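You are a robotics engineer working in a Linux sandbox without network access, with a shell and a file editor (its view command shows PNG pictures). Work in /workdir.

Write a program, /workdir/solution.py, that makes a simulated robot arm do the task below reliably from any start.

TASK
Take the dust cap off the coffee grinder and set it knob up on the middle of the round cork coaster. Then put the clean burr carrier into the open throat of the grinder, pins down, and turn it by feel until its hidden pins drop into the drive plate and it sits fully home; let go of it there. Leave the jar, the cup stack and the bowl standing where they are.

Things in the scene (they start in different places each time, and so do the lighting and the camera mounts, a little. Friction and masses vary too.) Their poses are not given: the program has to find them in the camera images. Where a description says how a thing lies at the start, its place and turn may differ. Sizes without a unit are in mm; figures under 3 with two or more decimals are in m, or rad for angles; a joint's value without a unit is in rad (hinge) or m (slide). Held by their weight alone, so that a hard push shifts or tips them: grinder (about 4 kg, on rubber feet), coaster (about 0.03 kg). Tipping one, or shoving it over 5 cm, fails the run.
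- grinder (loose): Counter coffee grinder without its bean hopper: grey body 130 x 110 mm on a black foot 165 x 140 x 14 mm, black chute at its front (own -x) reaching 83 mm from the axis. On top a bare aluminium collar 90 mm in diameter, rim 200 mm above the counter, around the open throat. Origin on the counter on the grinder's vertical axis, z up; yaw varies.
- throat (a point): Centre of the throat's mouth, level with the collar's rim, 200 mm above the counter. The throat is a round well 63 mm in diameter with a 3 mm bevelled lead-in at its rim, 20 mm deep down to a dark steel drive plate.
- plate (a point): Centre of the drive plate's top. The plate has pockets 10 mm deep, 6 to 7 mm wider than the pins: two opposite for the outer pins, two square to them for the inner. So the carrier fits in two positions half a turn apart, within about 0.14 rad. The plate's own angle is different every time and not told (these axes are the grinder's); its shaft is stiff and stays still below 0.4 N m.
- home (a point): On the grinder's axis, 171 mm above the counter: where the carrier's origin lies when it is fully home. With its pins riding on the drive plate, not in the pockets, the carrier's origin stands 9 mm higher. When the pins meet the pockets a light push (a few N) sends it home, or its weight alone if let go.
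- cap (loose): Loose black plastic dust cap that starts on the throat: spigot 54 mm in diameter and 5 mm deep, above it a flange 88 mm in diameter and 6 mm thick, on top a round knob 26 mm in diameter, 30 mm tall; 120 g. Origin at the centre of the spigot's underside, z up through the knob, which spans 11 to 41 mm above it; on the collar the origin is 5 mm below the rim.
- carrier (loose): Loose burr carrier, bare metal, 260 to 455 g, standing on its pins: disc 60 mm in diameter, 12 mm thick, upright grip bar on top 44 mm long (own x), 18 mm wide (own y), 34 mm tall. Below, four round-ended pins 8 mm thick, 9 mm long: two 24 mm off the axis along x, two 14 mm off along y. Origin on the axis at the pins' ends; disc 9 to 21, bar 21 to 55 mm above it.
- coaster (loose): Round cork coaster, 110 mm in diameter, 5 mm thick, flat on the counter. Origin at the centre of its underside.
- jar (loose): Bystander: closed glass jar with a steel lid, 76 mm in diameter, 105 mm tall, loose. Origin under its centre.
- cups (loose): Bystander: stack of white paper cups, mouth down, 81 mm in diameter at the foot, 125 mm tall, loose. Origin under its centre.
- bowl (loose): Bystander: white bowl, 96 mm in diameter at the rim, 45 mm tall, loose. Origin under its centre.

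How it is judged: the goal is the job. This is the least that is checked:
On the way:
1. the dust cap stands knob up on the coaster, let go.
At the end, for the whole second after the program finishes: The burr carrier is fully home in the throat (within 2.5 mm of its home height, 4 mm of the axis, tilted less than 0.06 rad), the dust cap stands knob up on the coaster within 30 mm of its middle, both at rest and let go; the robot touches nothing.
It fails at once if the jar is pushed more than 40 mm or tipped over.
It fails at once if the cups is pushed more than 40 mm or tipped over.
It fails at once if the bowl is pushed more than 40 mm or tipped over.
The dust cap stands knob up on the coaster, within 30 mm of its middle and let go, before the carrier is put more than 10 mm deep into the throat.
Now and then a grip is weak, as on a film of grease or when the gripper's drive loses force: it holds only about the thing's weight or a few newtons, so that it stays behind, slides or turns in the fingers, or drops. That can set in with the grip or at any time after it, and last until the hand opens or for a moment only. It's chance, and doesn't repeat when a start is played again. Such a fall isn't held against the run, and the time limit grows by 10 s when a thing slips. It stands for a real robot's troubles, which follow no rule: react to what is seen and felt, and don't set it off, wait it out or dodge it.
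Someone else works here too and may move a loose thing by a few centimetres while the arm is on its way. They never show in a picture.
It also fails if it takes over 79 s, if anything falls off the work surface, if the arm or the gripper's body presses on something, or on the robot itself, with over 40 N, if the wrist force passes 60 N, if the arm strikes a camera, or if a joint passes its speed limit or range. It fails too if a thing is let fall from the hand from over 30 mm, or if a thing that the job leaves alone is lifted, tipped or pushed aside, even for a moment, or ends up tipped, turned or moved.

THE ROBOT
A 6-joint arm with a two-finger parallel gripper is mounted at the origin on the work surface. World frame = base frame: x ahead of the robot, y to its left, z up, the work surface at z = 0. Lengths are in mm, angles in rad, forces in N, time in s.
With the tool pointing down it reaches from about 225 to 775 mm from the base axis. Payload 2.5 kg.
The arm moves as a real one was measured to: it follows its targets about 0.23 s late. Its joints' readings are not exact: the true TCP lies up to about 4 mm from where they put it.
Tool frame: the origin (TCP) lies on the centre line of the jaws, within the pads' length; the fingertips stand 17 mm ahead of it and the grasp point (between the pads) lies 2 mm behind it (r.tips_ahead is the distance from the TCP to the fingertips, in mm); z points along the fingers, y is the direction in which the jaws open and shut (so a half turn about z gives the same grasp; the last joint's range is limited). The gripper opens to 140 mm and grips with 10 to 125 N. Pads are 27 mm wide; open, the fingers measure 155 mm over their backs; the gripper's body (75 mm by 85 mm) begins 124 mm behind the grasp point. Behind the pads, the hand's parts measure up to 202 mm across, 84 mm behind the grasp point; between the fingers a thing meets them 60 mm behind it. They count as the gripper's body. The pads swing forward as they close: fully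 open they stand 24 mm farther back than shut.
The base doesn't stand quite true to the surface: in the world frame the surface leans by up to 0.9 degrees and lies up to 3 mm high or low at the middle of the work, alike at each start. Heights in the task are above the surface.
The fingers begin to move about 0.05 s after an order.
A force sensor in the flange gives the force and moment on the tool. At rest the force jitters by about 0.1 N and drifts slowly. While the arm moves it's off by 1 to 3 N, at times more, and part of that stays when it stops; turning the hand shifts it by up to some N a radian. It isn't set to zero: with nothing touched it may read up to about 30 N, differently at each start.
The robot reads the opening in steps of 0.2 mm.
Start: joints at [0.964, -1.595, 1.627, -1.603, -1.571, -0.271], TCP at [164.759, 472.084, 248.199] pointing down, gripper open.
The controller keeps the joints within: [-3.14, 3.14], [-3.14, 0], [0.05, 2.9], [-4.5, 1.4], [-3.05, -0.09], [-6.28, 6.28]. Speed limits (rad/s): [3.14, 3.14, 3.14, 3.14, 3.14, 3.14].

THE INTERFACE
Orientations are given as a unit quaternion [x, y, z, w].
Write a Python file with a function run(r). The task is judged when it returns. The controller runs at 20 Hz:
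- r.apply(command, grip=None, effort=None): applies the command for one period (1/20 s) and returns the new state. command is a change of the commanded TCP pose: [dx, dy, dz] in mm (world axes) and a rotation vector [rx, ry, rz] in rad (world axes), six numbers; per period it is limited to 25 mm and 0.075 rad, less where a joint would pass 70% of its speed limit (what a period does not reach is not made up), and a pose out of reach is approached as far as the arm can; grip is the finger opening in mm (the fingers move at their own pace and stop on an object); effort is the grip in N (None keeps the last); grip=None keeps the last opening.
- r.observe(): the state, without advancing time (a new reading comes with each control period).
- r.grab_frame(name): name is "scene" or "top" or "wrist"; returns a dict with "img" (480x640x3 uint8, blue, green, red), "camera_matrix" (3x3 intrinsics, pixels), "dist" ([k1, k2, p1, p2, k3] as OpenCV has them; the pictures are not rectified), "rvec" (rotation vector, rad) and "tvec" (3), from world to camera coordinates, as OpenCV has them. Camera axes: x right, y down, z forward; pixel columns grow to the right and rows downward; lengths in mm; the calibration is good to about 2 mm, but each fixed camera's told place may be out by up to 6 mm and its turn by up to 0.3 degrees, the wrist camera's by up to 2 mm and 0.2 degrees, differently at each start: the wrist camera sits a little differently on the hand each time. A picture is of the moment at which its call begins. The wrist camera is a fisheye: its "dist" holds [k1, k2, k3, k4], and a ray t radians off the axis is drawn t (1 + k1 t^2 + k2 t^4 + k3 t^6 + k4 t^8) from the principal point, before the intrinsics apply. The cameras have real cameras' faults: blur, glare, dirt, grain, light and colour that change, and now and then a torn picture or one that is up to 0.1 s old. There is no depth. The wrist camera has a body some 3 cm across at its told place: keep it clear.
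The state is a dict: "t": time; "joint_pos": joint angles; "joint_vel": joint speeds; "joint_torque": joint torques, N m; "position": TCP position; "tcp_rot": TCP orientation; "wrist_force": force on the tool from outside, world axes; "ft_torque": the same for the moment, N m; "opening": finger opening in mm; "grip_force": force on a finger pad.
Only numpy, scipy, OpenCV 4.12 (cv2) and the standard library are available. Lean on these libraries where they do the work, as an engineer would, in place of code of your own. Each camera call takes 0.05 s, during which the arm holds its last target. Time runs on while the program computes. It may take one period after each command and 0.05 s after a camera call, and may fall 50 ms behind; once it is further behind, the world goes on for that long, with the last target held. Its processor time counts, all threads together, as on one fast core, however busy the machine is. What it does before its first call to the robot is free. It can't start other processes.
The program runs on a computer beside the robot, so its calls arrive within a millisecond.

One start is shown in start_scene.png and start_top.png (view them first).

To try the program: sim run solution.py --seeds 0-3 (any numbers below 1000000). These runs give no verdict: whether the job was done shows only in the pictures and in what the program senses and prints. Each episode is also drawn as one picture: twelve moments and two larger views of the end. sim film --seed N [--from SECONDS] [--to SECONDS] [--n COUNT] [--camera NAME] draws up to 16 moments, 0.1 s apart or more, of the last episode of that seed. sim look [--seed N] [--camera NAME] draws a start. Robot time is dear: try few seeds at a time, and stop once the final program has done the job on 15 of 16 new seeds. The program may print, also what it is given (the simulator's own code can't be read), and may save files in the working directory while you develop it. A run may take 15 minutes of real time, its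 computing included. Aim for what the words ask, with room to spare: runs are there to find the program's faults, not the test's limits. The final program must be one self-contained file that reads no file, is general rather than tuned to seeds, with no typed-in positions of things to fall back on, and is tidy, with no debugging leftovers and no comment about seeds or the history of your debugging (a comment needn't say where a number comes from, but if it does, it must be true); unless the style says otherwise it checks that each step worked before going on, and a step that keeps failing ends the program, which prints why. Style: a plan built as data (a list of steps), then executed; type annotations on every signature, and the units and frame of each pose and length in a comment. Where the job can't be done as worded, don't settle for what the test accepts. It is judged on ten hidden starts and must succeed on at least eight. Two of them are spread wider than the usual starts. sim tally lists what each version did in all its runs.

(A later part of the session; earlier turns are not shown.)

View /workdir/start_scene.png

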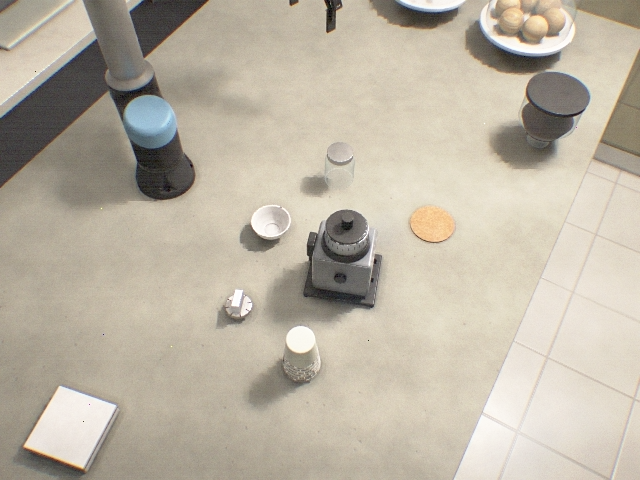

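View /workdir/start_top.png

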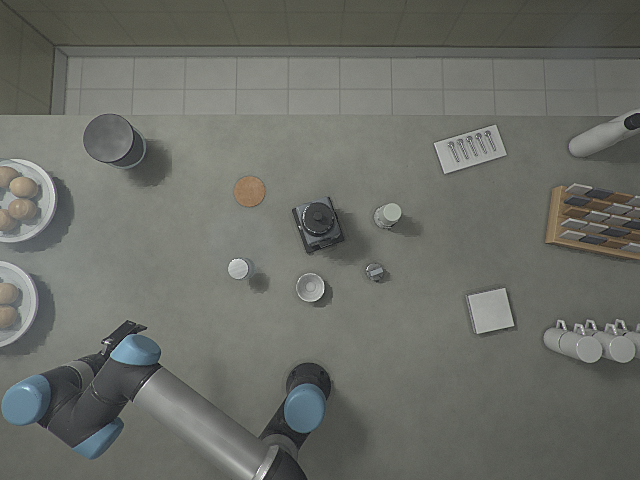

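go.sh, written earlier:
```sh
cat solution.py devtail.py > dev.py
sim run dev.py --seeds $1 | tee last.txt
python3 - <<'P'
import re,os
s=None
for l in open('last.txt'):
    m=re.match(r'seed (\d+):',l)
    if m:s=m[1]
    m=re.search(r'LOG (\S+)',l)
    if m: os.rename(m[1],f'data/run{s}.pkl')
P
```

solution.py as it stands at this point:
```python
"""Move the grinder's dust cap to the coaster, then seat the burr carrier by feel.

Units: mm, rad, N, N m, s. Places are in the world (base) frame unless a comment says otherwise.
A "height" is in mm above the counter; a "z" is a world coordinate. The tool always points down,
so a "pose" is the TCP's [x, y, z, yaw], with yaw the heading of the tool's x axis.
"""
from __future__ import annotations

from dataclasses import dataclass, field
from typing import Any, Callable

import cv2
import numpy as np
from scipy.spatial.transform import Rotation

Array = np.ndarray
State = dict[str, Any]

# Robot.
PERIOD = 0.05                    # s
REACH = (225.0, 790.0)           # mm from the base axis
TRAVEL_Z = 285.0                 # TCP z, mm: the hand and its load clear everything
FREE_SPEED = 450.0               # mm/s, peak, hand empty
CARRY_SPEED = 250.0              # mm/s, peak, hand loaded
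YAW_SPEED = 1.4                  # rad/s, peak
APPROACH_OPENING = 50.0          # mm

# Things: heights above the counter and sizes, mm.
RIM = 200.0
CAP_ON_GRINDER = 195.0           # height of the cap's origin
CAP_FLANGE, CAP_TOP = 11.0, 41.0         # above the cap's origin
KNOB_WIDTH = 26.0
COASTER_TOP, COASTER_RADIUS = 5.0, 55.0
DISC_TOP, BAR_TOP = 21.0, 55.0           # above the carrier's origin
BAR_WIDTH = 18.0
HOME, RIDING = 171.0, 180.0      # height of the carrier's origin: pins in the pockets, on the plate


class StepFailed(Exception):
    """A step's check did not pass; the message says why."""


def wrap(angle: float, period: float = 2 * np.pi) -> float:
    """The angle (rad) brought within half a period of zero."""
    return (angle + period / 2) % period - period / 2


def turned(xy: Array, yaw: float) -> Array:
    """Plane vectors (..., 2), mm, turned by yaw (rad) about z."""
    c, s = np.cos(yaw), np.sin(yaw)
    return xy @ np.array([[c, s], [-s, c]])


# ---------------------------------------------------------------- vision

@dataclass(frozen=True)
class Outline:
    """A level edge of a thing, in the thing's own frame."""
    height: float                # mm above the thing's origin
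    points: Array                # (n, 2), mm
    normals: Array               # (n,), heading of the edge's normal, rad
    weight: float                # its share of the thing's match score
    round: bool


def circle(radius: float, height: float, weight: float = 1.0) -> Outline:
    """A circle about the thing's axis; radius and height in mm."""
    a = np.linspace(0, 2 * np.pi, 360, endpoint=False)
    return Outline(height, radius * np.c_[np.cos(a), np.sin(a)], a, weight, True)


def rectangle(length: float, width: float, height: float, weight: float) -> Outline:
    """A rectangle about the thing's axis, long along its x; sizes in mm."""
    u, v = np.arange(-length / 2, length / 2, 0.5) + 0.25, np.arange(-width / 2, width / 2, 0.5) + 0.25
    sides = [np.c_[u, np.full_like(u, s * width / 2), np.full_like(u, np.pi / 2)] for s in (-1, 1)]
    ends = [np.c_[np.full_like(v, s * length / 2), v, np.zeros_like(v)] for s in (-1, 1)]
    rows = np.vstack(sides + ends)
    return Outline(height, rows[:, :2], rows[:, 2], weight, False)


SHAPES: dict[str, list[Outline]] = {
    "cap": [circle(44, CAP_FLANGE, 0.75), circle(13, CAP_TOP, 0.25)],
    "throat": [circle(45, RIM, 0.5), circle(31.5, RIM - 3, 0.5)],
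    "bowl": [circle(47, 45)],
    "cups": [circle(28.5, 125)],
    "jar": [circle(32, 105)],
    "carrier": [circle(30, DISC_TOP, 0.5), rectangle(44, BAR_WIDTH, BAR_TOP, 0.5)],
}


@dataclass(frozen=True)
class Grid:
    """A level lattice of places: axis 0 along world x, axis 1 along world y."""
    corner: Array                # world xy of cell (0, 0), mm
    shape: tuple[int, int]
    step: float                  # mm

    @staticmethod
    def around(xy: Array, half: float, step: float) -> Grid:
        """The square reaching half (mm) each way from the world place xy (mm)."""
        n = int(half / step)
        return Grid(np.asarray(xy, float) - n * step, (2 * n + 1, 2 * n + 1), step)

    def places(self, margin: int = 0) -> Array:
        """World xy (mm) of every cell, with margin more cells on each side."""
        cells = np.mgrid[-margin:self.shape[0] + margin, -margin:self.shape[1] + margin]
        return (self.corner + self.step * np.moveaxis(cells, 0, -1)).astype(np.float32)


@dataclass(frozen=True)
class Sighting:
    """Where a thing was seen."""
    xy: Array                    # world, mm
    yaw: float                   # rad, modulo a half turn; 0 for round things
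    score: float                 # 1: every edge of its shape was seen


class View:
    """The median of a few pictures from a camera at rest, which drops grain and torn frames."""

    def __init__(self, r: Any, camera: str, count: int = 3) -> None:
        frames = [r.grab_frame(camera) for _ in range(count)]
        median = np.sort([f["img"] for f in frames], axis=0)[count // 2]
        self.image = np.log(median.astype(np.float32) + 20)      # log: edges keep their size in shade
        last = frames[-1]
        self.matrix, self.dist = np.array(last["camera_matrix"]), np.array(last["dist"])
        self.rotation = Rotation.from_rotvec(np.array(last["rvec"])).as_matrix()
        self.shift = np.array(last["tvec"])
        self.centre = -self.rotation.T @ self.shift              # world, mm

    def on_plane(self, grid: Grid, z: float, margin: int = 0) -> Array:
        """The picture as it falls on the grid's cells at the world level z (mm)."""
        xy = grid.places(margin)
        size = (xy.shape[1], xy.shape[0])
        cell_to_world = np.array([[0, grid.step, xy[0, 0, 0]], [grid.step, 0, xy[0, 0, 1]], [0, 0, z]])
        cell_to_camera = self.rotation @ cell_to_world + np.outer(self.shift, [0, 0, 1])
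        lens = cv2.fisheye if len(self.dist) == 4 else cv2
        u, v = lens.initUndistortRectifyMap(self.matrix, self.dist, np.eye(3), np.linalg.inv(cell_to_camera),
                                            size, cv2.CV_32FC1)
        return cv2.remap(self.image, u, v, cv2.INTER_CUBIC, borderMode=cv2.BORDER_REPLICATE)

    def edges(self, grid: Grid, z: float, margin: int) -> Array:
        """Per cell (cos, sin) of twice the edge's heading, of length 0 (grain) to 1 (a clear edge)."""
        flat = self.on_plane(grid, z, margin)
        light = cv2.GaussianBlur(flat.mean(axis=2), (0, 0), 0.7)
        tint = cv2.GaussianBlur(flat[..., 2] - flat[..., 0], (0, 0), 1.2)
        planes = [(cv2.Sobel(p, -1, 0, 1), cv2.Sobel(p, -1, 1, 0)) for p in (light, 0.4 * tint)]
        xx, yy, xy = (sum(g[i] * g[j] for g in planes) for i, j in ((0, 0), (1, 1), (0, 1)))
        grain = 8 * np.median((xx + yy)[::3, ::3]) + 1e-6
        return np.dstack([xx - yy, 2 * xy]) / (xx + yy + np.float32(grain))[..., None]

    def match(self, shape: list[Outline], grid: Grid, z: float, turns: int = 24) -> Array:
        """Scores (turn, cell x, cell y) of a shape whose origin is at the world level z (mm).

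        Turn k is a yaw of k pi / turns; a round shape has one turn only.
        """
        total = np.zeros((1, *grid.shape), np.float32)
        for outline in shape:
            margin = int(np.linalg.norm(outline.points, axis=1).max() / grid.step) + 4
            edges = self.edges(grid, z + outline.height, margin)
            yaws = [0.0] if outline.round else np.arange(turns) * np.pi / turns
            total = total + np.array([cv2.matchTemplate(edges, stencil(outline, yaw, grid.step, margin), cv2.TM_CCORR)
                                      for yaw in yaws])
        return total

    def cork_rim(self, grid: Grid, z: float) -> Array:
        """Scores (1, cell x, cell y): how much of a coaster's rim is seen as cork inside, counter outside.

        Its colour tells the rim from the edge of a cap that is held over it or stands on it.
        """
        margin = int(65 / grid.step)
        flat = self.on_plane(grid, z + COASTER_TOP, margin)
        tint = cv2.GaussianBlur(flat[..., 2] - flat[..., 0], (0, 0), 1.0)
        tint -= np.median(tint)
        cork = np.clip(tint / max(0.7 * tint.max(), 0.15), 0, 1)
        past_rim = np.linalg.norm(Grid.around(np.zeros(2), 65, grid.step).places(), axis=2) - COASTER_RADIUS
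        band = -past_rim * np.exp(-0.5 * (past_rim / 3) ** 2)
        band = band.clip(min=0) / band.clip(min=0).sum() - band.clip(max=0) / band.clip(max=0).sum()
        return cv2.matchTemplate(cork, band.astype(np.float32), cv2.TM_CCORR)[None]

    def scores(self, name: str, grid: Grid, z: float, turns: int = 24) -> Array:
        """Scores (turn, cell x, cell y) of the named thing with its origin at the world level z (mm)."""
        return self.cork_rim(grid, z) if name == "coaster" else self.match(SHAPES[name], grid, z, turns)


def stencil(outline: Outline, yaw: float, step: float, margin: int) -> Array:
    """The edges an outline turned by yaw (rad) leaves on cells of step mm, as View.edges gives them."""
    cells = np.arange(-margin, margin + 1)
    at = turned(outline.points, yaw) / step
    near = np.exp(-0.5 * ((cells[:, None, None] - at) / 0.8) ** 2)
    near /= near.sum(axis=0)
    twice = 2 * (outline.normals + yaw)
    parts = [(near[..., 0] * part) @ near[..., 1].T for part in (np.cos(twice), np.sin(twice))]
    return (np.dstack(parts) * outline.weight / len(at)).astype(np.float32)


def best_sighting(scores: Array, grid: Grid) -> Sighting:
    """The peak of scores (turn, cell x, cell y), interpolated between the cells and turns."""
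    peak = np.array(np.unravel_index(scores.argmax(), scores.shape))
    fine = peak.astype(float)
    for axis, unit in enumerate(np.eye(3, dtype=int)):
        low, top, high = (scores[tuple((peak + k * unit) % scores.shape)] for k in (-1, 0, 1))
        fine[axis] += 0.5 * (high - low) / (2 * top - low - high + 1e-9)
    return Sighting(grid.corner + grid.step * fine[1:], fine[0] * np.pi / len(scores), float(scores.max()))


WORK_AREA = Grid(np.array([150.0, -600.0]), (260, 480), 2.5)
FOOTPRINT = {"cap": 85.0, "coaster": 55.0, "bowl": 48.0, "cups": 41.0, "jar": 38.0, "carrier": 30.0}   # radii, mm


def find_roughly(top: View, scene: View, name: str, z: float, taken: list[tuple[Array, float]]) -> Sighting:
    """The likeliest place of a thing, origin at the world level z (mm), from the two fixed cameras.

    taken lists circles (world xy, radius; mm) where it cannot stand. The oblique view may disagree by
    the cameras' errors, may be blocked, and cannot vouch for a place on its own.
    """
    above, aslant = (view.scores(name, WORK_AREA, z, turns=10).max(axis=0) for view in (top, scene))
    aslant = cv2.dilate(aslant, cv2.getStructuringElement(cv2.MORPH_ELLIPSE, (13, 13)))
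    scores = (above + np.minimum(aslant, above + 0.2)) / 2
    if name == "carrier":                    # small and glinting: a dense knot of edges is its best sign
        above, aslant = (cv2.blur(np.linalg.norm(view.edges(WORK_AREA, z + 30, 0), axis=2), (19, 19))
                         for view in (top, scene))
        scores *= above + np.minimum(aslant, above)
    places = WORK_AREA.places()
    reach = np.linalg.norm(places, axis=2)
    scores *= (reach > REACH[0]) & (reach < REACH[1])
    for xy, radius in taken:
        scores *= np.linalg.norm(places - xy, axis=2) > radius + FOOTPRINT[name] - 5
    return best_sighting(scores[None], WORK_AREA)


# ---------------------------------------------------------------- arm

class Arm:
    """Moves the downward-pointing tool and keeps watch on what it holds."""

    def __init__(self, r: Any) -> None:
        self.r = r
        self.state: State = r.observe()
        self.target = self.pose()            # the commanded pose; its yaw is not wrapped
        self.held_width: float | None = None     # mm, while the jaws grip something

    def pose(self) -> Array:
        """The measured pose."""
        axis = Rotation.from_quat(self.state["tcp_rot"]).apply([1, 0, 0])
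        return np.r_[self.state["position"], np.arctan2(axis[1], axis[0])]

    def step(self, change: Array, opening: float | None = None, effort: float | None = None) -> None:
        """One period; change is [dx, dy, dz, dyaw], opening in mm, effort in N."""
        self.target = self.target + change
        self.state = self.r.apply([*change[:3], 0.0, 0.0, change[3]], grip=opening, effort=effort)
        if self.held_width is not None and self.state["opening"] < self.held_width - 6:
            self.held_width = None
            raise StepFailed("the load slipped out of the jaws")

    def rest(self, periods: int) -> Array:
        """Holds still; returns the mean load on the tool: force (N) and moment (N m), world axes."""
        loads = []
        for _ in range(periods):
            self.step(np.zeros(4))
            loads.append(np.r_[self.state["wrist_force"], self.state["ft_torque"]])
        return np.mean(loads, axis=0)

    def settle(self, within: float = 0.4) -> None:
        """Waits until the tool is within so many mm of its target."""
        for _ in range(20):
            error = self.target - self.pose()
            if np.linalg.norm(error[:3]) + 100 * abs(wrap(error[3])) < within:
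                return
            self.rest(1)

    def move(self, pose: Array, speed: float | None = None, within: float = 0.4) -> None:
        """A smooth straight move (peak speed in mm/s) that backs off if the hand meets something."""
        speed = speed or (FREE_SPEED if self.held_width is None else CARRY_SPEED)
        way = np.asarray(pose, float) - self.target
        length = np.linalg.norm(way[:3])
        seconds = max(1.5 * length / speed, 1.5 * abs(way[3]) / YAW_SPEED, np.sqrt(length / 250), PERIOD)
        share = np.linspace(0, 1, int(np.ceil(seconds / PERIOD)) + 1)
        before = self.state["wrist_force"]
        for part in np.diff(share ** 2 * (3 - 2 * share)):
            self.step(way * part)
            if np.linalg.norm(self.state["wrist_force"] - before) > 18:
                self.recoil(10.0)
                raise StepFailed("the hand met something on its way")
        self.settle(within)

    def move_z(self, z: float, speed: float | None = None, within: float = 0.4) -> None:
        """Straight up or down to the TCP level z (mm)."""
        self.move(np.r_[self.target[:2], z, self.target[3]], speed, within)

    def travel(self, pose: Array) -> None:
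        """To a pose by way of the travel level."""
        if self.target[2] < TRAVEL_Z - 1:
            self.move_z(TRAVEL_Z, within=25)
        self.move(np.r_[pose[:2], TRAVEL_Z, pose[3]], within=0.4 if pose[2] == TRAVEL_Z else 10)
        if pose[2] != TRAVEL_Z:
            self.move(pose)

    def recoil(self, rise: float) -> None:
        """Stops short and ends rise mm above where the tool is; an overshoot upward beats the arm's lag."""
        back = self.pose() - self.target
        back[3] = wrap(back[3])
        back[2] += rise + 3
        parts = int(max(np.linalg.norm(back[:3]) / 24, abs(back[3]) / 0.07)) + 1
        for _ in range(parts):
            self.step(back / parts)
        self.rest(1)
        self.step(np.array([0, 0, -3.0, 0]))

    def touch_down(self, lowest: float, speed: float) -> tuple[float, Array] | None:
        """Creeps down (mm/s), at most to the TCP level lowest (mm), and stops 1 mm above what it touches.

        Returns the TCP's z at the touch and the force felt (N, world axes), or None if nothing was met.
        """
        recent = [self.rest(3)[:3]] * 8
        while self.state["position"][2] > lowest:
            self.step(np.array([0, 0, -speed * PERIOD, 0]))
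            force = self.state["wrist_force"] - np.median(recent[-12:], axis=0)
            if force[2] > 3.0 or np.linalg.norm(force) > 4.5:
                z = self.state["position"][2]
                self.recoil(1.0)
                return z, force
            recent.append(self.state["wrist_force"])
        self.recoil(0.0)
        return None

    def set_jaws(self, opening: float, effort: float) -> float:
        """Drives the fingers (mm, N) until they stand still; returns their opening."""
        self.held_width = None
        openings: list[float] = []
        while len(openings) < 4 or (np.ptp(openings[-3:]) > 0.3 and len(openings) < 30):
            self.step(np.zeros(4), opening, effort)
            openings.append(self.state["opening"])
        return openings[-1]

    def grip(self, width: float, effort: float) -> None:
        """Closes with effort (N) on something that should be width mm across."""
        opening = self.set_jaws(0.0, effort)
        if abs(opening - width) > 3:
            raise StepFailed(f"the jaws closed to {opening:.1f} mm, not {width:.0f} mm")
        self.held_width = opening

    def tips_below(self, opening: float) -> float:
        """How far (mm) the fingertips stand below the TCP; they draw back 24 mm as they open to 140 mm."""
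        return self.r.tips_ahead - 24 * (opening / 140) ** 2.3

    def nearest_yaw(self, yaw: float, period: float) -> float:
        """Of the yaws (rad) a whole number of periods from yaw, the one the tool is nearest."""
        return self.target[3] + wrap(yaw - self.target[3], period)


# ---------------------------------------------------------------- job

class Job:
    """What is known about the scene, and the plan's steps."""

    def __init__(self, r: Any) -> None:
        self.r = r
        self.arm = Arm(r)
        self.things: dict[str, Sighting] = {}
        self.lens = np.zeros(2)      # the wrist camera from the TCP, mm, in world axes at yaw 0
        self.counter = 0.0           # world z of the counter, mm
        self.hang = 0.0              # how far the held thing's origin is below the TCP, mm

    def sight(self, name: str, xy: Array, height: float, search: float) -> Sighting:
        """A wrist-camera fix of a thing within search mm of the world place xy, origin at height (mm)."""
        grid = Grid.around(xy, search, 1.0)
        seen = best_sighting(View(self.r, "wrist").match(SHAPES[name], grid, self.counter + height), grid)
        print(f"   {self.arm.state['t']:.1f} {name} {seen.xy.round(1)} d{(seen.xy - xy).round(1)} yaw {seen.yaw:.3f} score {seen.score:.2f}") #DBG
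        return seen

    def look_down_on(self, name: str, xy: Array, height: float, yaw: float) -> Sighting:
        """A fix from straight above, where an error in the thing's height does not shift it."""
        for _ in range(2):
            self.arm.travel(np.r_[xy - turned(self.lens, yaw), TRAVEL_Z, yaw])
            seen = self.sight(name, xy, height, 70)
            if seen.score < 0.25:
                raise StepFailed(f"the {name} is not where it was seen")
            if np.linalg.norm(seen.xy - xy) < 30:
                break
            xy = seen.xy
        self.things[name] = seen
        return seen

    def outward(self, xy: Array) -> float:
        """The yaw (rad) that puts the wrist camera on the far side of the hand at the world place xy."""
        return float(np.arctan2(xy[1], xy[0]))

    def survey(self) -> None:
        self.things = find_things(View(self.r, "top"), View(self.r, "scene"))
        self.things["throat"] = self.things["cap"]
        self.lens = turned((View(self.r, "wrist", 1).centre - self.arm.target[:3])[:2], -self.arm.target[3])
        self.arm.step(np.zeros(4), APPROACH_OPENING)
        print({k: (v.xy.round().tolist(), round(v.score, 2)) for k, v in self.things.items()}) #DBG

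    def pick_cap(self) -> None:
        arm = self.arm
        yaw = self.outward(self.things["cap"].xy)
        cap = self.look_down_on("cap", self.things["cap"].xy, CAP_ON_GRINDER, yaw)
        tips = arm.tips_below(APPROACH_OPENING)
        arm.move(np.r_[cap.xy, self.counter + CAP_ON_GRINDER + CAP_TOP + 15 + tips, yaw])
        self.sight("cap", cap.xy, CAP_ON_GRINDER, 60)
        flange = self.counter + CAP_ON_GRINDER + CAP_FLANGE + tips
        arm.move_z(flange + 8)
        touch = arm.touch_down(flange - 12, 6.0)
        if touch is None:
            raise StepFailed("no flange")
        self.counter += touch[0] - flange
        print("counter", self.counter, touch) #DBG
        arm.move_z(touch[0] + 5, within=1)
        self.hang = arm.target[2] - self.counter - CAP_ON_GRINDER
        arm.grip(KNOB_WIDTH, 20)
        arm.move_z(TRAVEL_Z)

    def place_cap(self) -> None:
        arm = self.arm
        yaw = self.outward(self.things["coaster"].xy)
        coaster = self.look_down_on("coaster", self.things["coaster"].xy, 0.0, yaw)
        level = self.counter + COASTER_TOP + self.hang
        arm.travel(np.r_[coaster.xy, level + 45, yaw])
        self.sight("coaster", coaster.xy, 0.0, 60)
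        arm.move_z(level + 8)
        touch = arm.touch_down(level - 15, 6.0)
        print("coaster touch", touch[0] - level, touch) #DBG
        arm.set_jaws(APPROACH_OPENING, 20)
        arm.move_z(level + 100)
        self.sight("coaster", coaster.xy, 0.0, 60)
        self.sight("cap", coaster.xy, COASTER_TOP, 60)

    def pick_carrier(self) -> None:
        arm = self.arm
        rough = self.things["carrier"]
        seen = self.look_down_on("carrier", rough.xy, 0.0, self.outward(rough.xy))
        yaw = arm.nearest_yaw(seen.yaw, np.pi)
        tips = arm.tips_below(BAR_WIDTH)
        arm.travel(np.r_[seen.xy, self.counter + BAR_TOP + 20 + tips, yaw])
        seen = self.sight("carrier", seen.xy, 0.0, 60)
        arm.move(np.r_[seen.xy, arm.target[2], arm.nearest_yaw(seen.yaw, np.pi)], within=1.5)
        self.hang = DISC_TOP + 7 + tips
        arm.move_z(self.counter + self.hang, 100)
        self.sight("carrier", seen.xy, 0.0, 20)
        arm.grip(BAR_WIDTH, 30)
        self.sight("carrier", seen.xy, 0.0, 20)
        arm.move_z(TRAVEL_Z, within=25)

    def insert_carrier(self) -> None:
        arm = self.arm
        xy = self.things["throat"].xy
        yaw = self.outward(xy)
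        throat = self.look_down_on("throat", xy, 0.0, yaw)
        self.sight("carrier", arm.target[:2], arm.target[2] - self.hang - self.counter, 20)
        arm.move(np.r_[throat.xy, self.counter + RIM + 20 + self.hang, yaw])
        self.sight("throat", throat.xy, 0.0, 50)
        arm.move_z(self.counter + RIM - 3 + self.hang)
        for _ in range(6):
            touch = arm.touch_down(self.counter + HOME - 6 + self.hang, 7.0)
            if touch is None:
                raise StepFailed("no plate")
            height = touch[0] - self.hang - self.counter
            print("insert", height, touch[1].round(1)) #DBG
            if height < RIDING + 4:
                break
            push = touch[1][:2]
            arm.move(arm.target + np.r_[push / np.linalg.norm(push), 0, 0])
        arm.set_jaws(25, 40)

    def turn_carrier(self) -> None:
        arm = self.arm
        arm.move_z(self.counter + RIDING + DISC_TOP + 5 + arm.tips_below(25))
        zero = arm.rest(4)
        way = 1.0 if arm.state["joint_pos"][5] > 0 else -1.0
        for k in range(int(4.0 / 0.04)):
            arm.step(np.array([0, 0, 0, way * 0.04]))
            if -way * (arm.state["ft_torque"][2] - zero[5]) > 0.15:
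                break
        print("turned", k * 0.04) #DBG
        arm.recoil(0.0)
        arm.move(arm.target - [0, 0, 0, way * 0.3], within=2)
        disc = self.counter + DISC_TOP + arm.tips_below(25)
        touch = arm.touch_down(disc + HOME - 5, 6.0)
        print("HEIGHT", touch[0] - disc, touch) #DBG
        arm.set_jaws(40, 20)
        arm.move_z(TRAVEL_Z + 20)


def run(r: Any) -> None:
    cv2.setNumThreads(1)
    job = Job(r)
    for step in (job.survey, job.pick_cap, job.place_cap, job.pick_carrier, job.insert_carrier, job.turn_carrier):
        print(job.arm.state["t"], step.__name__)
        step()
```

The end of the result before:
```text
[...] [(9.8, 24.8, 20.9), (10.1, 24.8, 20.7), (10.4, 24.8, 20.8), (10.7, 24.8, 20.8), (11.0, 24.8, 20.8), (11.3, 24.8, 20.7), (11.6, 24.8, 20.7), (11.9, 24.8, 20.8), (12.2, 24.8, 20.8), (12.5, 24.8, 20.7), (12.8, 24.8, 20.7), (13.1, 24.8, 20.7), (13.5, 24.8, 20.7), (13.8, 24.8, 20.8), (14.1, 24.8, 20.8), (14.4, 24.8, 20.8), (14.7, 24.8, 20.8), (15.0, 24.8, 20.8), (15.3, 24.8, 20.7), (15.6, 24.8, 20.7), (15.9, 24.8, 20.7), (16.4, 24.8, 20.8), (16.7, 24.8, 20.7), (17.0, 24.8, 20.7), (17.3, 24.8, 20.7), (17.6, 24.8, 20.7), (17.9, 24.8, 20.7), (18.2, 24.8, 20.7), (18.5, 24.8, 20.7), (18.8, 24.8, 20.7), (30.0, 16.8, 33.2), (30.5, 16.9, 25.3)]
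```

```bash
cd /workdir; python3 - <<'E'
s=open('solution.py').read()
s=s[:s.index('# ---------------------------------------------------------------- arm')]
s=s.replace("APPROACH_OPENING = 50.0          # mm\n","""LAG = 0.11                       # s, the part of the arm's lag that moves make up by leading
KNOB_OPENING, BAR_OPENING = 48.0, 42.0   # mm, on the way down to the cap's knob and the carrier's bar
LOOSE_OPENING = 25.0             # mm: the jaws drive the bar like a spanner and leave it free to sink
""").replace("FREE_SPEED = 450.0","FREE_SPEED = 430.0").replace("YAW_SPEED = 1.4 ","YAW_SPEED = 1.3 ")
s+='''# ---------------------------------------------------------------- arm

class Arm:
    """Moves the downward-pointing tool and keeps watch on what it holds."""

    def __init__(self, r: Any) -> None:
        self.r = r
        self.state: State = r.observe()
        self.target = self.pose()            # the commanded pose; its yaw is not wrapped
        self.hold: State | None = None       # the state when the jaws took hold, while they hold

    def pose(self) -> Array:
        """The measured pose."""
        axis = Rotation.from_quat(self.state["tcp_rot"]).apply([1, 0, 0])
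        return np.r_[self.state["position"], np.arctan2(axis[1], axis[0])]

    def step(self, change: Array, opening: float | None = None, effort: float | None = None) -> None:
        """One period; change is [dx, dy, dz, dyaw], cut to what a period allows; opening in mm, effort in N."""
        change = change / max(1.0, np.linalg.norm(change[:3]) / 24.9, abs(change[3]) / 0.0749)
        self.target = self.target + change
        self.state = self.r.apply([*change[:3], 0.0, 0.0, change[3]], grip=opening, effort=effort)
        if self.hold is not None and self.state["opening"] < self.hold["opening"] - 6:
            self.hold = None
            self.halt(0.0)
            raise StepFailed("the load slipped out of the jaws")

    def rest(self, periods: int) -> Array:
        """Holds still; returns the mean load on the tool: force (N) and moment (N m), world axes."""
        loads = []
        for _ in range(periods):
            self.step(np.zeros(4))
            loads.append(np.r_[self.state["wrist_force"], self.state["ft_torque"]])
        return np.mean(loads, axis=0)

    def settle(self, goal: Array, within: float) -> None:
        """Commands the pose goal and waits until the tool is within so many mm of it."""
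        for _ in range(25):
            self.step(goal - self.target)
            error = goal - self.pose()
            if np.allclose(goal, self.target) and np.linalg.norm(error[:3]) + 100 * abs(wrap(error[3])) < within:
                return

    def move(self, goal: Array, speed: float | None = None, within: float = 0.5) -> None:
        """A smooth straight move to a pose (peak speed in mm/s) that backs off if the hand meets something."""
        speed = speed or (FREE_SPEED if self.hold is None else CARRY_SPEED)
        start, before = self.target, self.state["wrist_force"]
        length = np.linalg.norm((goal - start)[:3])
        seconds = max(1.5 * length / speed, 1.5 * abs((goal - start)[3]) / YAW_SPEED, np.sqrt(length / 250), 0.2)
        for u in np.linspace(0, 1, int(np.ceil(seconds / PERIOD)) + 1)[1:-1]:
            share = u * u * (3 - 2 * u) + LAG * 6 * u * (1 - u) / seconds
            self.step(start + (goal - start) * share - self.target)
            if np.linalg.norm(self.state["wrist_force"] - before) > 18:
                self.halt(10.0)
                raise StepFailed("the hand met something on its way")
        self.settle(goal, within)

    def move_z(self, z: float, speed: float | None = None, within: float = 0.5) -> None:
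        """Straight up or down to the TCP level z (mm)."""
        self.move(np.r_[self.target[:2], z, self.target[3]], speed, within)

    def travel(self, goal: Array) -> None:
        """To a pose by way of the travel level."""
        if self.target[2] < TRAVEL_Z - 1:
            self.move_z(TRAVEL_Z, within=20)
        if goal[2] < TRAVEL_Z:
            self.move(np.r_[goal[:2], TRAVEL_Z, goal[3]], within=10)
        self.move(goal)

    def halt(self, rise: float) -> None:
        """Stops short, rise mm above where the tool is; a brief command higher still beats the arm's lag."""
        goal = self.pose() + [0, 0, rise, 0]
        goal[3] = self.nearest_yaw(goal[3], 2 * np.pi)
        for _ in range(2):
            self.step(goal + [0, 0, 3.0 if rise else 0.0, 0] - self.target)
        self.settle(goal, np.inf)

    def touch_down(self, lowest: float, speed: float) -> tuple[float, Array]:
        """Creeps down (mm/s), at most to the TCP level lowest (mm), and stops 1 mm above what it touches.

        Returns the TCP's z (mm) at the touch and the force felt (N, world axes).
        """
        recent = [self.rest(3)[:3]] * 8
        while self.state["position"][2] > lowest:
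            self.step(np.array([0, 0, -speed * PERIOD, 0]))
            force = self.state["wrist_force"] - np.median(recent[-12:], axis=0)
            if force[2] > 3.0 or np.linalg.norm(force) > 4.5:
                z = self.state["position"][2]
                self.halt(1.0)
                return z, force
            recent.append(self.state["wrist_force"])
        self.halt(0.0)
        raise StepFailed("nothing was felt where a surface should be")

    def turn_until_blocked(self, angle: float) -> bool:
        """Turns about z by up to angle (rad, signed); if it is blocked, stops and takes the strain off."""
        way, count = np.sign(angle), int(abs(angle) / 0.045)
        recent = [self.rest(3)[5]] * 10
        for index in range(count + 5):
            self.step(np.array([0, 0, 0, 0.045 * way if index < count else 0.0]))
            moment = self.state["ft_torque"][2]
            if way * (np.median(recent[-20:]) - moment) > 0.15:
                self.halt(0.0)
                self.move(self.target - [0, 0, 0, 0.25 * way], within=5)
                return True
            recent.append(moment)
        return False

    def set_jaws(self, opening: float, effort: float) -> float:
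        """Drives the fingers (mm, N) until they stand still; returns their opening."""
        self.hold = None
        openings: list[float] = []
        while len(openings) < 4 or (np.ptp(openings[-3:]) > 0.3 and len(openings) < 30):
            self.step(np.zeros(4), opening, effort)
            openings.append(self.state["opening"])
        return openings[-1]

    def grip(self, width: float, effort: float) -> None:
        """Closes gently, with effort (N), on something that should be width mm across."""
        for opening in np.arange(width + 12, width - 2, -3.5):
            self.step(np.zeros(4), opening, effort)
        opening = self.set_jaws(0.0, effort)
        if abs(opening - width) > 4:
            raise StepFailed(f"the jaws closed to {opening:.1f} mm, not {width:.0f} mm")
        self.hold = self.state

    def tips_below(self, opening: float) -> float:
        """How far (mm) the fingertips stand below the TCP; they draw back 24 mm as they open to 140 mm."""
        return self.r.tips_ahead - 24 * (opening / 140) ** 2.3

    def nearest_yaw(self, yaw: float, period: float) -> float:
        """Of the yaws (rad) a whole number of periods from yaw, the one the tool is nearest."""
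        return self.target[3] + wrap(yaw - self.target[3], period)


# ---------------------------------------------------------------- job

class Job:
    """What is known about the scene, and the actions the plan is made of."""

    def __init__(self, r: Any) -> None:
        self.r = r
        self.arm = Arm(r)
        self.places: dict[str, Array] = {}   # world xy of each thing and of the throat, mm
        self.lens = np.zeros(2)              # the wrist camera from the TCP, mm, in world axes at yaw 0
        self.counter = 0.0                   # world z of the counter, mm
        self.cap_height = CAP_ON_GRINDER     # height of the cap's origin, mm
        self.bar_yaw = 0.0                   # heading of the carrier's bar, rad
        self.hang = 0.0                      # how far the held thing's origin is below the TCP, mm

    def sight(self, view: View, name: str, xy: Array, height: float, search: float) -> Sighting:
        """A fix of a thing within search mm of the world place xy, with its origin at height (mm)."""
        grid = Grid.around(xy, search, 1.0 if search <= 70 else 2.0)
        seen = best_sighting(view.scores(name, grid, self.counter + height), grid)
        print(f"   {self.arm.state['t']:.1f} {name} h{height:.0f} {seen.xy.round(1)} d{(seen.xy - xy).round(1)} yaw {seen.yaw:.3f} score {seen.score:.2f}") #DBG
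        return seen

    def outward(self, xy: Array) -> float:
        """The yaw (rad) that puts the wrist camera on the far side of the hand at the world place xy."""
        return float(np.arctan2(xy[1], xy[0]))

    def view_from_above(self, xy: Array, yaw: float) -> View:
        """The wrist camera's view from straight over the world place xy, where heights cause no parallax."""
        self.arm.travel(np.r_[xy - turned(self.lens, yaw), TRAVEL_Z, yaw])
        return View(self.r, "wrist")

    def fix_from_above(self, name: str, height: float, yaw: float) -> Sighting:
        """Renews the place of a thing whose origin is at height (mm), with the tool at yaw (rad)."""
        for _ in range(3):
            xy = self.places[name]
            seen = self.sight(self.view_from_above(xy, yaw), name, xy, height, 70)
            if seen.score < 0.25:
                break
            self.places[name] = seen.xy
            if np.linalg.norm(seen.xy - xy) < 30:
                return seen
        raise StepFailed(f"the {name} is not where it was last seen")

    def survey(self) -> None:
        """Rough places of all things from the fixed cameras, the plainest first."""
        top, scene = View(self.r, "top"), View(self.r, "scene")
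        taken: list[tuple[Array, float]] = []
        for name, radius in FOOTPRINT.items():
            seen = find_roughly(top, scene, name, CAP_ON_GRINDER if name == "cap" else 0.0, taken)
            self.places[name] = seen.xy
            taken.append((seen.xy, radius))
        self.places["throat"] = self.places["cap"]
        self.lens = turned((View(self.r, "wrist", 1).centre - self.arm.target[:3])[:2], -self.arm.target[3])
        print({k: v.round().tolist() for k, v in self.places.items()}) #DBG

    def find_cap(self) -> None:
        self.arm.step(np.zeros(4), KNOB_OPENING)
        self.fix_from_above("cap", self.cap_height, self.outward(self.places["cap"]))

    def grip_cap(self) -> None:
        arm, xy = self.arm, self.places["cap"]
        flange = self.counter + self.cap_height + CAP_FLANGE + arm.tips_below(KNOB_OPENING)
        arm.travel(np.r_[xy, flange + CAP_TOP - CAP_FLANGE + 15, arm.target[3]])
        seen = self.sight(View(self.r, "wrist"), "cap", xy, self.cap_height, 60)
        arm.move_z(flange + 7, 120, within=1)
        z, _ = arm.touch_down(flange - 12, 6.0)
        self.counter += z - flange
        print("counter", self.counter) #DBG
        arm.move_z(z + 4, within=1)
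        self.hang = arm.target[2] - self.counter - self.cap_height
        arm.grip(KNOB_WIDTH, 20)

    def set_cap_down(self) -> None:
        arm = self.arm
        yaw = self.outward(self.places["coaster"])
        xy = self.fix_from_above("coaster", 0.0, yaw).xy
        level = self.counter + COASTER_TOP + self.hang
        arm.travel(np.r_[xy, level + 55, yaw])
        seen = self.sight(View(self.r, "wrist"), "coaster", xy, 0.0, 60)
        if seen.score > 0.1:
            arm.move(np.r_[seen.xy, arm.target[2:]], within=3)
        arm.move_z(level + 8, 120, within=1)
        z, force = arm.touch_down(level - 15, 7.0)
        print("coaster touch", z - level, force) #DBG
        arm.set_jaws(KNOB_OPENING, 20)
        self.places["cap"], self.cap_height = arm.target[:2], COASTER_TOP

    def check_cap(self) -> None:
        self.arm.move_z(self.arm.target[2] + 110)
        view = View(self.r, "wrist")
        cap = self.sight(view, "cap", self.places["cap"], COASTER_TOP, 60)
        coaster = self.sight(view, "coaster", self.places["cap"], 0.0, 60)
        print("CAP OFF", np.linalg.norm(cap.xy - coaster.xy)) #DBG

    def find_carrier(self) -> None:
        self.arm.step(np.zeros(4), BAR_OPENING)
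        self.bar_yaw = self.fix_from_above("carrier", 0.0, self.outward(self.places["carrier"])).yaw

    def grip_carrier(self) -> None:
        arm, xy = self.arm, self.places["carrier"]
        tips = arm.tips_below(BAR_WIDTH)
        arm.travel(np.r_[xy, self.counter + BAR_TOP + 20 + tips, arm.nearest_yaw(self.bar_yaw, np.pi)])
        seen = self.sight(View(self.r, "wrist"), "carrier", xy, 0.0, 60)
        if np.linalg.norm(seen.xy - xy) > 6:
            self.places["carrier"] = seen.xy
            raise StepFailed("the carrier has moved")
        self.hang = DISC_TOP + 7 + tips
        arm.move(np.r_[(xy + seen.xy) / 2, self.counter + self.hang, arm.nearest_yaw(seen.yaw, np.pi)], 100, 1)
        arm.grip(BAR_WIDTH, 30)

    def insert_carrier(self) -> None:
        arm = self.arm
        yaw = self.outward(self.places["throat"])
        xy = self.fix_from_above("throat", 0.0, yaw).xy
        arm.move(np.r_[xy, self.counter + RIM + 25 + self.hang, yaw])
        self.sight(View(self.r, "wrist"), "throat", xy, 0.0, 50)
        arm.move_z(self.counter + RIM - 3 + self.hang, 100, within=1)
        for _ in range(5):
            z, force = arm.touch_down(self.counter + HOME - 8 + self.hang, 8.0)
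            height = z - self.hang - self.counter
            print("insert", height, force.round(1)) #DBG
            if height < RIDING + 4.5:
                break
            arm.move(arm.target + np.r_[force[:2] / np.linalg.norm(force[:2]), 0, 0])
        arm.set_jaws(LOOSE_OPENING, 40)

    def seat_carrier(self) -> None:
        arm = self.arm
        disc = self.counter + DISC_TOP + arm.tips_below(LOOSE_OPENING)
        arm.move_z(disc + RIDING + 4, within=1)
        way = 1.0 if arm.state["joint_pos"][5] > 0 else -1.0
        blocked = arm.turn_until_blocked(way * 3.9)
        z, _ = arm.touch_down(disc + HOME - 5, 7.0)
        print("HEIGHT", z - disc, blocked) #DBG
        if abs(z - disc - HOME) > 2.5:
            raise StepFailed("the carrier is not home")

    def withdraw(self) -> None:
        self.arm.set_jaws(LOOSE_OPENING + 5, 40)
        self.arm.move_z(TRAVEL_Z + 10, 200)


# ---------------------------------------------------------------- plan

@dataclass(frozen=True)
class Step:
    """One step of the plan; its action raises StepFailed if its check does not pass."""
    name: str
    action: Callable[[Job], None]
    back_to: str                 # the step to go on from if it fails


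PLAN = [
    Step("survey", Job.survey, "survey"),
    Step("find cap", Job.find_cap, "find cap"),
    Step("grip cap", Job.grip_cap, "find cap"),
    Step("set cap down", Job.set_cap_down, "find cap"),
    Step("check cap", Job.check_cap, "find cap"),
    Step("find carrier", Job.find_carrier, "find carrier"),
    Step("grip carrier", Job.grip_carrier, "find carrier"),
    Step("insert carrier", Job.insert_carrier, "find carrier"),
    Step("seat carrier", Job.seat_carrier, "seat carrier"),
    Step("withdraw", Job.withdraw, "withdraw"),
]
TRIES = 3


def run(r: Any) -> None:
    """Executes the plan; a step that keeps failing ends the program."""
    cv2.setNumThreads(1)
    job = Job(r)
    names = [step.name for step in PLAN]
    failures = dict.fromkeys(names, 0)
    index = 0
    while index < len(PLAN):
        step = PLAN[index]
        try:
            step.action(job)
            index += 1
        except StepFailed as why:
            failures[step.name] += 1
            print(f"{job.arm.state['t']:.1f} s: '{step.name}' failed: {why}")
            if failures[step.name] == TRIES:
                print(f"Giving up: '{step.name}' failed {TRIES} times.")
                return
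            index = names.index(step.back_to)
    print(f"Done after {job.arm.state['t']:.1f} s.")
'''
open('solution.py','w').write(s)
E
bash go.sh 3-10
```

```text
seed 3: ran (50.29 s, 0.84 s of it while the program computed)
  peaks (forces smoothed over 0.04 s; joint_speed as a share of its limit): {'wrist_N': 8.48, 'joint_speed': 0.39}; upsets: ['coaster was moved 25 mm at 17.0 s']
  printed:
    {'cap': [657.0, -84.0], 'coaster': [502.0, -308.0], 'bowl': [628.0, -330.0], 'cups': [475.0, 43.0], 'jar': [437.0, 223.0], 'carrier': [614.0, 365.0], 'throat': [657.0, -84.0]}
       4.2 cap h195 [655.6 -79.5] d[-1.4  4.5] yaw 0.000 score 0.60
       5.4 cap h195 [659.8 -78. ] d[4.2 1.5] yaw 0.000 score 0.48
    counter -3.354159040610483
    9.6 s: 'set cap down' failed: the load slipped out of the jaws
       10.9 cap h195 [654.7 -78.8] d[-0.9  0.7] yaw 0.000 score 0.69
       12.2 cap h195 [654.8 -79.2] d[ 0.1 -0.4] yaw 0.000 score 0.49
    counter -3.362431372194038
       17.9 coaster h0 [ 490.  -278.5] d[-11.6  29.1] yaw 0.000 score 0.46
       18.6 coaster h0 [ 490.1 -277.9] d[0.1 0.7] yaw 0.000 score 0.47
       20.8 coaster h0 [ 491.5 -279. ] d[ 1.4 -1.2] yaw 0.000 score 0.31
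    coaster touch 2.3347951464697445 [-0.79891159  0.71065071  6.45167562]
       24.4 cap h5 [ 493.  -279.5] d[ 1.4 -0.4] yaw 0.000 score 0.54
       24.4 coaster h0 [ 490.1 -278.6] d[-1.5  0.5] yaw 0.000 score 0.54
    CAP OFF 3.053625153845272
       27.7 carrier h0 [614.2 369.2] d[0.3 4.2] yaw 2.107 score 0.65
       31.0 carrier h0 [614.4 368.3] d[ 0.2 -0.9] yaw 2.140 score 0.57
       37.0 throat h0 [655.8 -77.3] d[-1.2  6.7] yaw 0.000 score 0.89
       38.0 throat h0 [656.8 -78.2] d[ 1.  -0.9] yaw 0.000 score 0.43
    insert 182.6776925081902 [-1.2 -1.7  3.2]
    HEIGHT 170.7680998845793 True
    Done after 49.0 s.
    LOG data/r_336d67.pkl
seed 4: ran (47.02 s, 0.82 s of it while the program computed)
  peaks (forces smoothed over 0.04 s; joint_speed as a share of its limit): {'wrist_N': 7.99, 'joint_speed': 0.42}
  printed:
    {'cap': [657.0, -66.0], 'coaster': [546.0, -386.0], 'bowl': [430.0, -174.0], 'cups': [594.0, 293.0], 'jar': [434.0, 214.0], 'carrier': [540.0, 92.0], 'throat': [657.0, -66.0]}
       4.1 cap h195 [660.8 -64.3] d[3.4 1.3] yaw 0.000 score 0.58
       5.3 cap h195 [668.9 -64.6] d[ 8.1 -0.2] yaw 0.000 score 0.48
    counter -3.3201447557513575
    9.6 s: 'set cap down' failed: the load slipped out of the jaws
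       10.8 cap h195 [661.3 -62.6] d[0.5 1.8] yaw 0.000 score 0.61
       12.1 cap h195 [667.9 -62.8] d[ 6.6 -0.2] yaw 0.000 score 0.47
    counter -3.3027535567578923
       18.1 coaster h0 [ 552.8 -387.1] d[ 6.9 -1. ] yaw 0.000 score 0.47
       20.3 coaster h0 [ 553.4 -388.9] d[ 0.7 -1.8] yaw 0.000 score 0.30
    coaster touch -1.5281510230949635 [-1.6777122   1.51121547  6.8713047 ]
       24.5 cap h5 [ 555.5 -390.4] d[ 2.1 -1.5] yaw 0.000 score 0.61
       24.5 coaster h0 [ 552.1 -388.6] d[-1.3  0.3] yaw 0.000 score 0.52
    CAP OFF 3.8912494702128444
       27.4 carrier h0 [541.1  96.5] d[0.8 4.9] yaw 2.393 score 0.62
       29.9 carrier h0 [542.4  93.6] d[ 1.2 -2.9] yaw 2.423 score 0.44
       34.3 throat h0 [661.3 -64.5] d[3.8 1.2] yaw 0.000 score 0.87
       35.4 throat h0 [662.3 -64.9] d[ 1.  -0.4] yaw 0.000 score 0.41
    insert 179.0336839936456 [-0.9  0.3  5.4]
    HEIGHT 170.70680226399267 True
    Done after 45.7 s.
    LOG data/r_94f8e3.pkl
seed 5: ran (41.89 s, 0.84 s of it while the program computed)
  peaks (forces smoothed over 0.04 s; joint_speed as a share of its limit): {'wrist_N': 10.77, 'joint_speed': 0.38}
  printed:
    {'cap': [707.0, 22.0], 'coaster': [307.0, 353.0], 'bowl': [423.0, 46.0], 'cups': [423.0, -210.0], 'jar': [589.0, -327.0], 'carrier': [514.0, 293.0], 'throat': [707.0, 22.0]}
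       4.0 cap h195 [709.7  27.8] d[2.5 5.3] yaw 0.000 score 0.57
       5.2 cap h195 [714.1  26.7] d[ 4.4 -1.1] yaw 0.000 score 0.37
    counter -2.9607297616427672
       12.7 coaster h0 [303.8 352. ] d[-3.3 -1.3] yaw 0.000 score 0.37
       14.8 coaster h0 [305.1 358.2] d[1.3 6.3] yaw 0.000 score 0.32
    coaster touch 2.9058426896827783 [-1.64473984 -1.76100013  7.79938154]
       18.5 cap h5 [304.9 358.5] d[-0.2  0.3] yaw 0.000 score 0.72
       18.5 coaster h0 [305.3 356.1] d[ 0.2 -2.1] yaw 0.000 score 0.38
    CAP OFF 2.4538157859403715
       20.6 carrier h0 [510.4 297.6] d[-3.8  4.4] yaw 0.189 score 0.58
       22.6 carrier h0 [513.  297.7] d[2.6 0.1] yaw 0.234 score 0.40
       27.7 throat h0 [708.3  26.2] d[1.2 3.7] yaw 0.000 score 0.89
       28.8 throat h0 [710.2  26.8] d[1.9 0.6] yaw 0.000 score 0.44
    insert 178.1109247642663 [-0.5  0.2  3.3]
    HEIGHT 170.82256625784103 True
    Done after 40.6 s.
    LOG data/r_e41c4b.pkl
seed 6: ran (38.55 s, 0.85 s of it while the program computed)
  peaks (forces smoothed over 0.04 s; joint_speed as a share of its limit): {'wrist_N': 8.89, 'joint_speed': 0.44}
  printed:
    {'cap': [592.0, 74.0], 'coaster': [531.0, -170.0], 'bowl': [582.0, 376.0], 'cups': [404.0, -5.0], 'jar': [572.0, -355.0], 'carrier': [393.0, 294.0], 'throat': [592.0, 74.0]}
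       3.7 cap h195 [591.3  75.1] d[-0.9  0.9] yaw 0.000 score 0.37
       4.9 cap h195 [597.9  78.7] d[6.7 3.5] yaw 0.000 score 0.30
    counter -2.359596080302566
       10.8 coaster h0 [ 532.2 -165.6] d[0.9 4.1] yaw 0.000 score 0.39
       13.0 coaster h0 [ 531.7 -166.3] d[-0.5 -0.6] yaw 0.000 score 0.21
    coaster touch 5.698541217189714 [-1.9760325  -0.01166747  6.70347685]
       16.1 cap h5 [ 533.9 -167.6] d[ 2.2 -1.3] yaw 0.000 score 0.37
       16.1 coaster h0 [ 529.2 -165.7] d[-2.4  0.6] yaw 0.000 score 0.33
    CAP OFF 5.068988034858393
       18.9 carrier h0 [390.7 299.4] d[-2.3  5.1] yaw 2.846 score 0.50
       21.4 carrier h0 [391.  298.3] d[ 0.3 -1.1] yaw 2.816 score 0.50
       26.3 throat h0 [591.6  77.3] d[-0.5  3. ] yaw 0.000 score 0.80
       27.4 throat h0 [592.9  77.2] d[ 1.3 -0.1] yaw 0.000 score 0.36
    insert 178.49067934126273 [-1.2  0.1  4. ]
    HEIGHT 170.68556993200764 True
    Done after 37.2 s.
    LOG data/r_6195b9.pkl
seed 7: ran (37.9 s, 0.75 s of it while the program computed)
  peaks (forces smoothed over 0.04 s; joint_speed as a share of its limit): {'wrist_N': 7.37, 'joint_speed': 0.38}
  printed:
    {'cap': [572.0, 11.0], 'coaster': [533.0, 223.0], 'bowl': [577.0, 324.0], 'cups': [440.0, -202.0], 'jar': [411.0, -37.0], 'carrier': [633.0, -274.0], 'throat': [572.0, 11.0]}
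       3.7 cap h195 [579.3  19. ] d[7.3 8.5] yaw 0.000 score 0.56
       4.9 cap h195 [582.4  18.9] d[ 3.1 -0.1] yaw 0.000 score 0.45
    counter -2.60020739154632
       10.5 coaster h0 [531.4 229.7] d[-2.1  6.4] yaw 0.000 score 0.49
       12.6 coaster h0 [533.4 228.5] d[ 2.  -1.1] yaw 0.000 score 0.34
    coaster touch 6.632384841303768 [-0.61388408 -0.83130415  3.69901257]
       15.6 cap h5 [533.3 229. ] d[-0.1  0.5] yaw 0.000 score 0.68
       15.6 coaster h0 [533.  227.8] d[-0.4 -0.7] yaw 0.000 score 0.53
    CAP OFF 1.2572035201882292
       18.5 carrier h0 [ 635.1 -270.5] d[1.7 3.5] yaw 2.393 score 0.58
       20.6 carrier h0 [ 634.2 -269.4] d[-0.9  1.1] yaw 2.411 score 0.44
       25.6 throat h0 [579.3  19. ] d[7.3 8.5] yaw 0.000 score 0.93
       26.7 throat h0 [580.2  18.7] d[ 0.9 -0.4] yaw 0.000 score 0.40
    insert 187.2267320480581 [ 1.2 -2.4  3.6]
    insert 181.81435153580742 [-1.   0.3  4.7]
    HEIGHT 170.68002627960615 True
    Done after 36.6 s.
    LOG data/r_22c3b4.pkl
seed 8: ran (40.63 s, 0.78 s of it while the program computed)
  peaks (forces smoothed over 0.04 s; joint_speed as a share of its limit): {'wrist_N': 7.36, 'joint_speed': 0.43}; upsets: ['coaster was moved 16 mm at 12.7 s']
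  printed:
    {'cap': [627.0, 105.0], 'coaster': [584.0, -248.0], 'bowl': [431.0, -237.0], 'cups': [418.0, 201.0], 'jar': [413.0, -24.0], 'carrier': [459.0, 412.0], 'throat': [627.0, 105.0]}
       3.6 cap h195 [626.4 111. ] d[-0.4  6.2] yaw 0.000 score 0.53
       4.8 cap h195 [631.3 116. ] d[4.8 5. ] yaw 0.000 score 0.48
    counter -2.3067156566229983
       11.2 coaster h0 [ 588.  -239.5] d[3.6 8.3] yaw 0.000 score 0.42
       13.4 coaster h0 [ 597.4 -227.9] d[ 9.3 11.7] yaw 0.000 score 0.34
    coaster touch -1.738410613673956 [-0.89742341  0.07041135  4.03580211]
       17.7 cap h5 [ 598.4 -228.6] d[ 1.1 -0.8] yaw 0.000 score 0.65
       17.7 coaster h0 [ 594.9 -228.1] d[-2.5 -0.3] yaw 0.000 score 0.46
    CAP OFF 3.56790430959667
       21.1 carrier h0 [455.5 418.1] d[-3.9  6.1] yaw 0.089 score 0.62
       23.3 carrier h0 [456.1 418. ] d[ 0.5 -0.1] yaw 0.124 score 0.54
       28.6 throat h0 [625.2 111.9] d[-1.7  7.1] yaw 0.000 score 0.88
       29.7 throat h0 [626.3 112.4] d[1.1 0.5] yaw 0.000 score 0.42
    insert 178.13619225817013 [-0.6  0.1  4. ]
    HEIGHT 170.69922256154973 True
    Done after 39.3 s.
    LOG data/r_d687d2.pkl
seed 9: ran (39.07 s, 0.82 s of it while the program computed)
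  peaks (forces smoothed over 0.04 s; joint_speed as a share of its limit): {'wrist_N': 8.3, 'joint_speed': 0.49}; upsets: ['coaster was moved 22 mm at 12.6 s']
  printed:
    {'cap': [562.0, -117.0], 'coaster': [484.0, 94.0], 'bowl': [429.0, -256.0], 'cups': [583.0, 302.0], 'jar': [440.0, 250.0], 'carrier': [519.0, -301.0], 'throat': [562.0, -117.0]}
       4.0 cap h195 [ 559.5 -114.6] d[-2.4  2.2] yaw 0.000 score 0.59
       5.3 cap h195 [ 566.5 -117.9] d[ 7.  -3.4] yaw 0.000 score 0.37
    counter -3.242634718115653
       11.2 coaster h0 [480.5  92.5] d[-4.  -1.6] yaw 0.000 score 0.39
       13.3 coaster h0 [537.4 124.3] d[56.9 31.8] yaw 0.000 score 0.01
    coaster touch 1.4354539211261113 [-1.04452422 -0.44111512  3.62885814]
       16.9 cap h5 [480.4  91.9] d[-0.1 -0.7] yaw 0.000 score 0.54
       16.9 coaster h0 [456.5  80.8] d[-23.9 -11.7] yaw 0.000 score 0.26
    CAP OFF 26.28081468204696
       19.5 carrier h0 [ 516.  -302.9] d[-2.9 -2.3] yaw 1.023 score 0.64
       22.7 carrier h0 [ 515.8 -302.8] d[-0.3  0.2] yaw 0.955 score 0.56
       27.3 throat h0 [ 558.8 -114. ] d[-3.1  2.7] yaw 0.000 score 0.84
       28.3 throat h0 [ 560.  -113.6] d[1.2 0.4] yaw 0.000 score 0.37
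    insert 181.13970946845308 [-1.2  0.2  5.9]
    HEIGHT 170.66873605228665 True
    Done after 37.8 s.
    LOG data/r_ed653b.pkl
seed 10: ran (47.72 s, 0.82 s of it while the program computed)
  peaks (forces smoothed over 0.04 s; joint_speed as a share of its limit): {'wrist_N': 6.47, 'joint_speed': 0.38}
  printed:
    {'cap': [700.0, 47.0], 'coaster': [553.0, -410.0], 'bowl': [471.0, -216.0], 'cups': [468.0, 42.0], 'jar': [590.0, 301.0], 'carrier': [414.0, 268.0], 'throat': [700.0, 47.0]}
       3.9 cap h195 [704.   48.9] d[4.  1.8] yaw 0.000 score 0.56
       5.2 cap h195 [710.2  48.8] d[ 6.2 -0.1] yaw 0.000 score 0.38
    counter -2.843993961788982
       12.5 coaster h0 [ 557.6 -411.9] d[ 5.  -2.1] yaw 0.000 score 0.40
       14.6 coaster h0 [ 561.1 -412. ] d[ 3.4 -0.1] yaw 0.000 score 0.32
    coaster touch -2.1025695299645086 [-0.4890782   0.63820895  3.73932669]
       18.8 cap h5 [ 565.1 -413.3] d[ 4.  -1.3] yaw 0.000 score 0.63
       18.8 coaster h0 [ 559.5 -412.1] d[-1.6 -0.1] yaw 0.000 score 0.49
    CAP OFF 5.745956496844296
       22.4 carrier h0 [413.5 269.7] d[-0.8  1.8] yaw 1.358 score 0.64
       24.7 carrier h0 [413.5 265.8] d[ 0.  -3.9] yaw 1.381 score 0.48
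       30.0 throat h0 [701.3  49.5] d[1.3 2.4] yaw 0.000 score 0.89
       32.0 throat h0 [702.9  49.4] d[ 1.6 -0.1] yaw 0.000 score 0.45
    insert 185.5757969465689 [ 2.2 -1.8  4. ]
    insert 184.53453946708544 [ 1.6 -1.2  3.2]
    insert 178.54939153155914 [-0.2  0.7  3.2]
    HEIGHT 170.73525983845235 True
    Done after 46.4 s.
    LOG data/r_62134c.pkl
seed 3 drawn, picture: /workdir/pics/film_39_3.png
seed 4 drawn, picture: /workdir/pics/film_39_4.png
seed 5 drawn, picture: /workdir/pics/film_39_5.png
seed 6 drawn, picture: /workdir/pics/film_39_6.png
seed 7 drawn, picture: /workdir/pics/film_39_7.png
seed 8 drawn, picture: /workdir/pics/film_39_8.png
seed 9 drawn, picture: /workdir/pics/film_39_9.png
seed 10 drawn, picture: /workdir/pics/film_39_10.png
8 run
```

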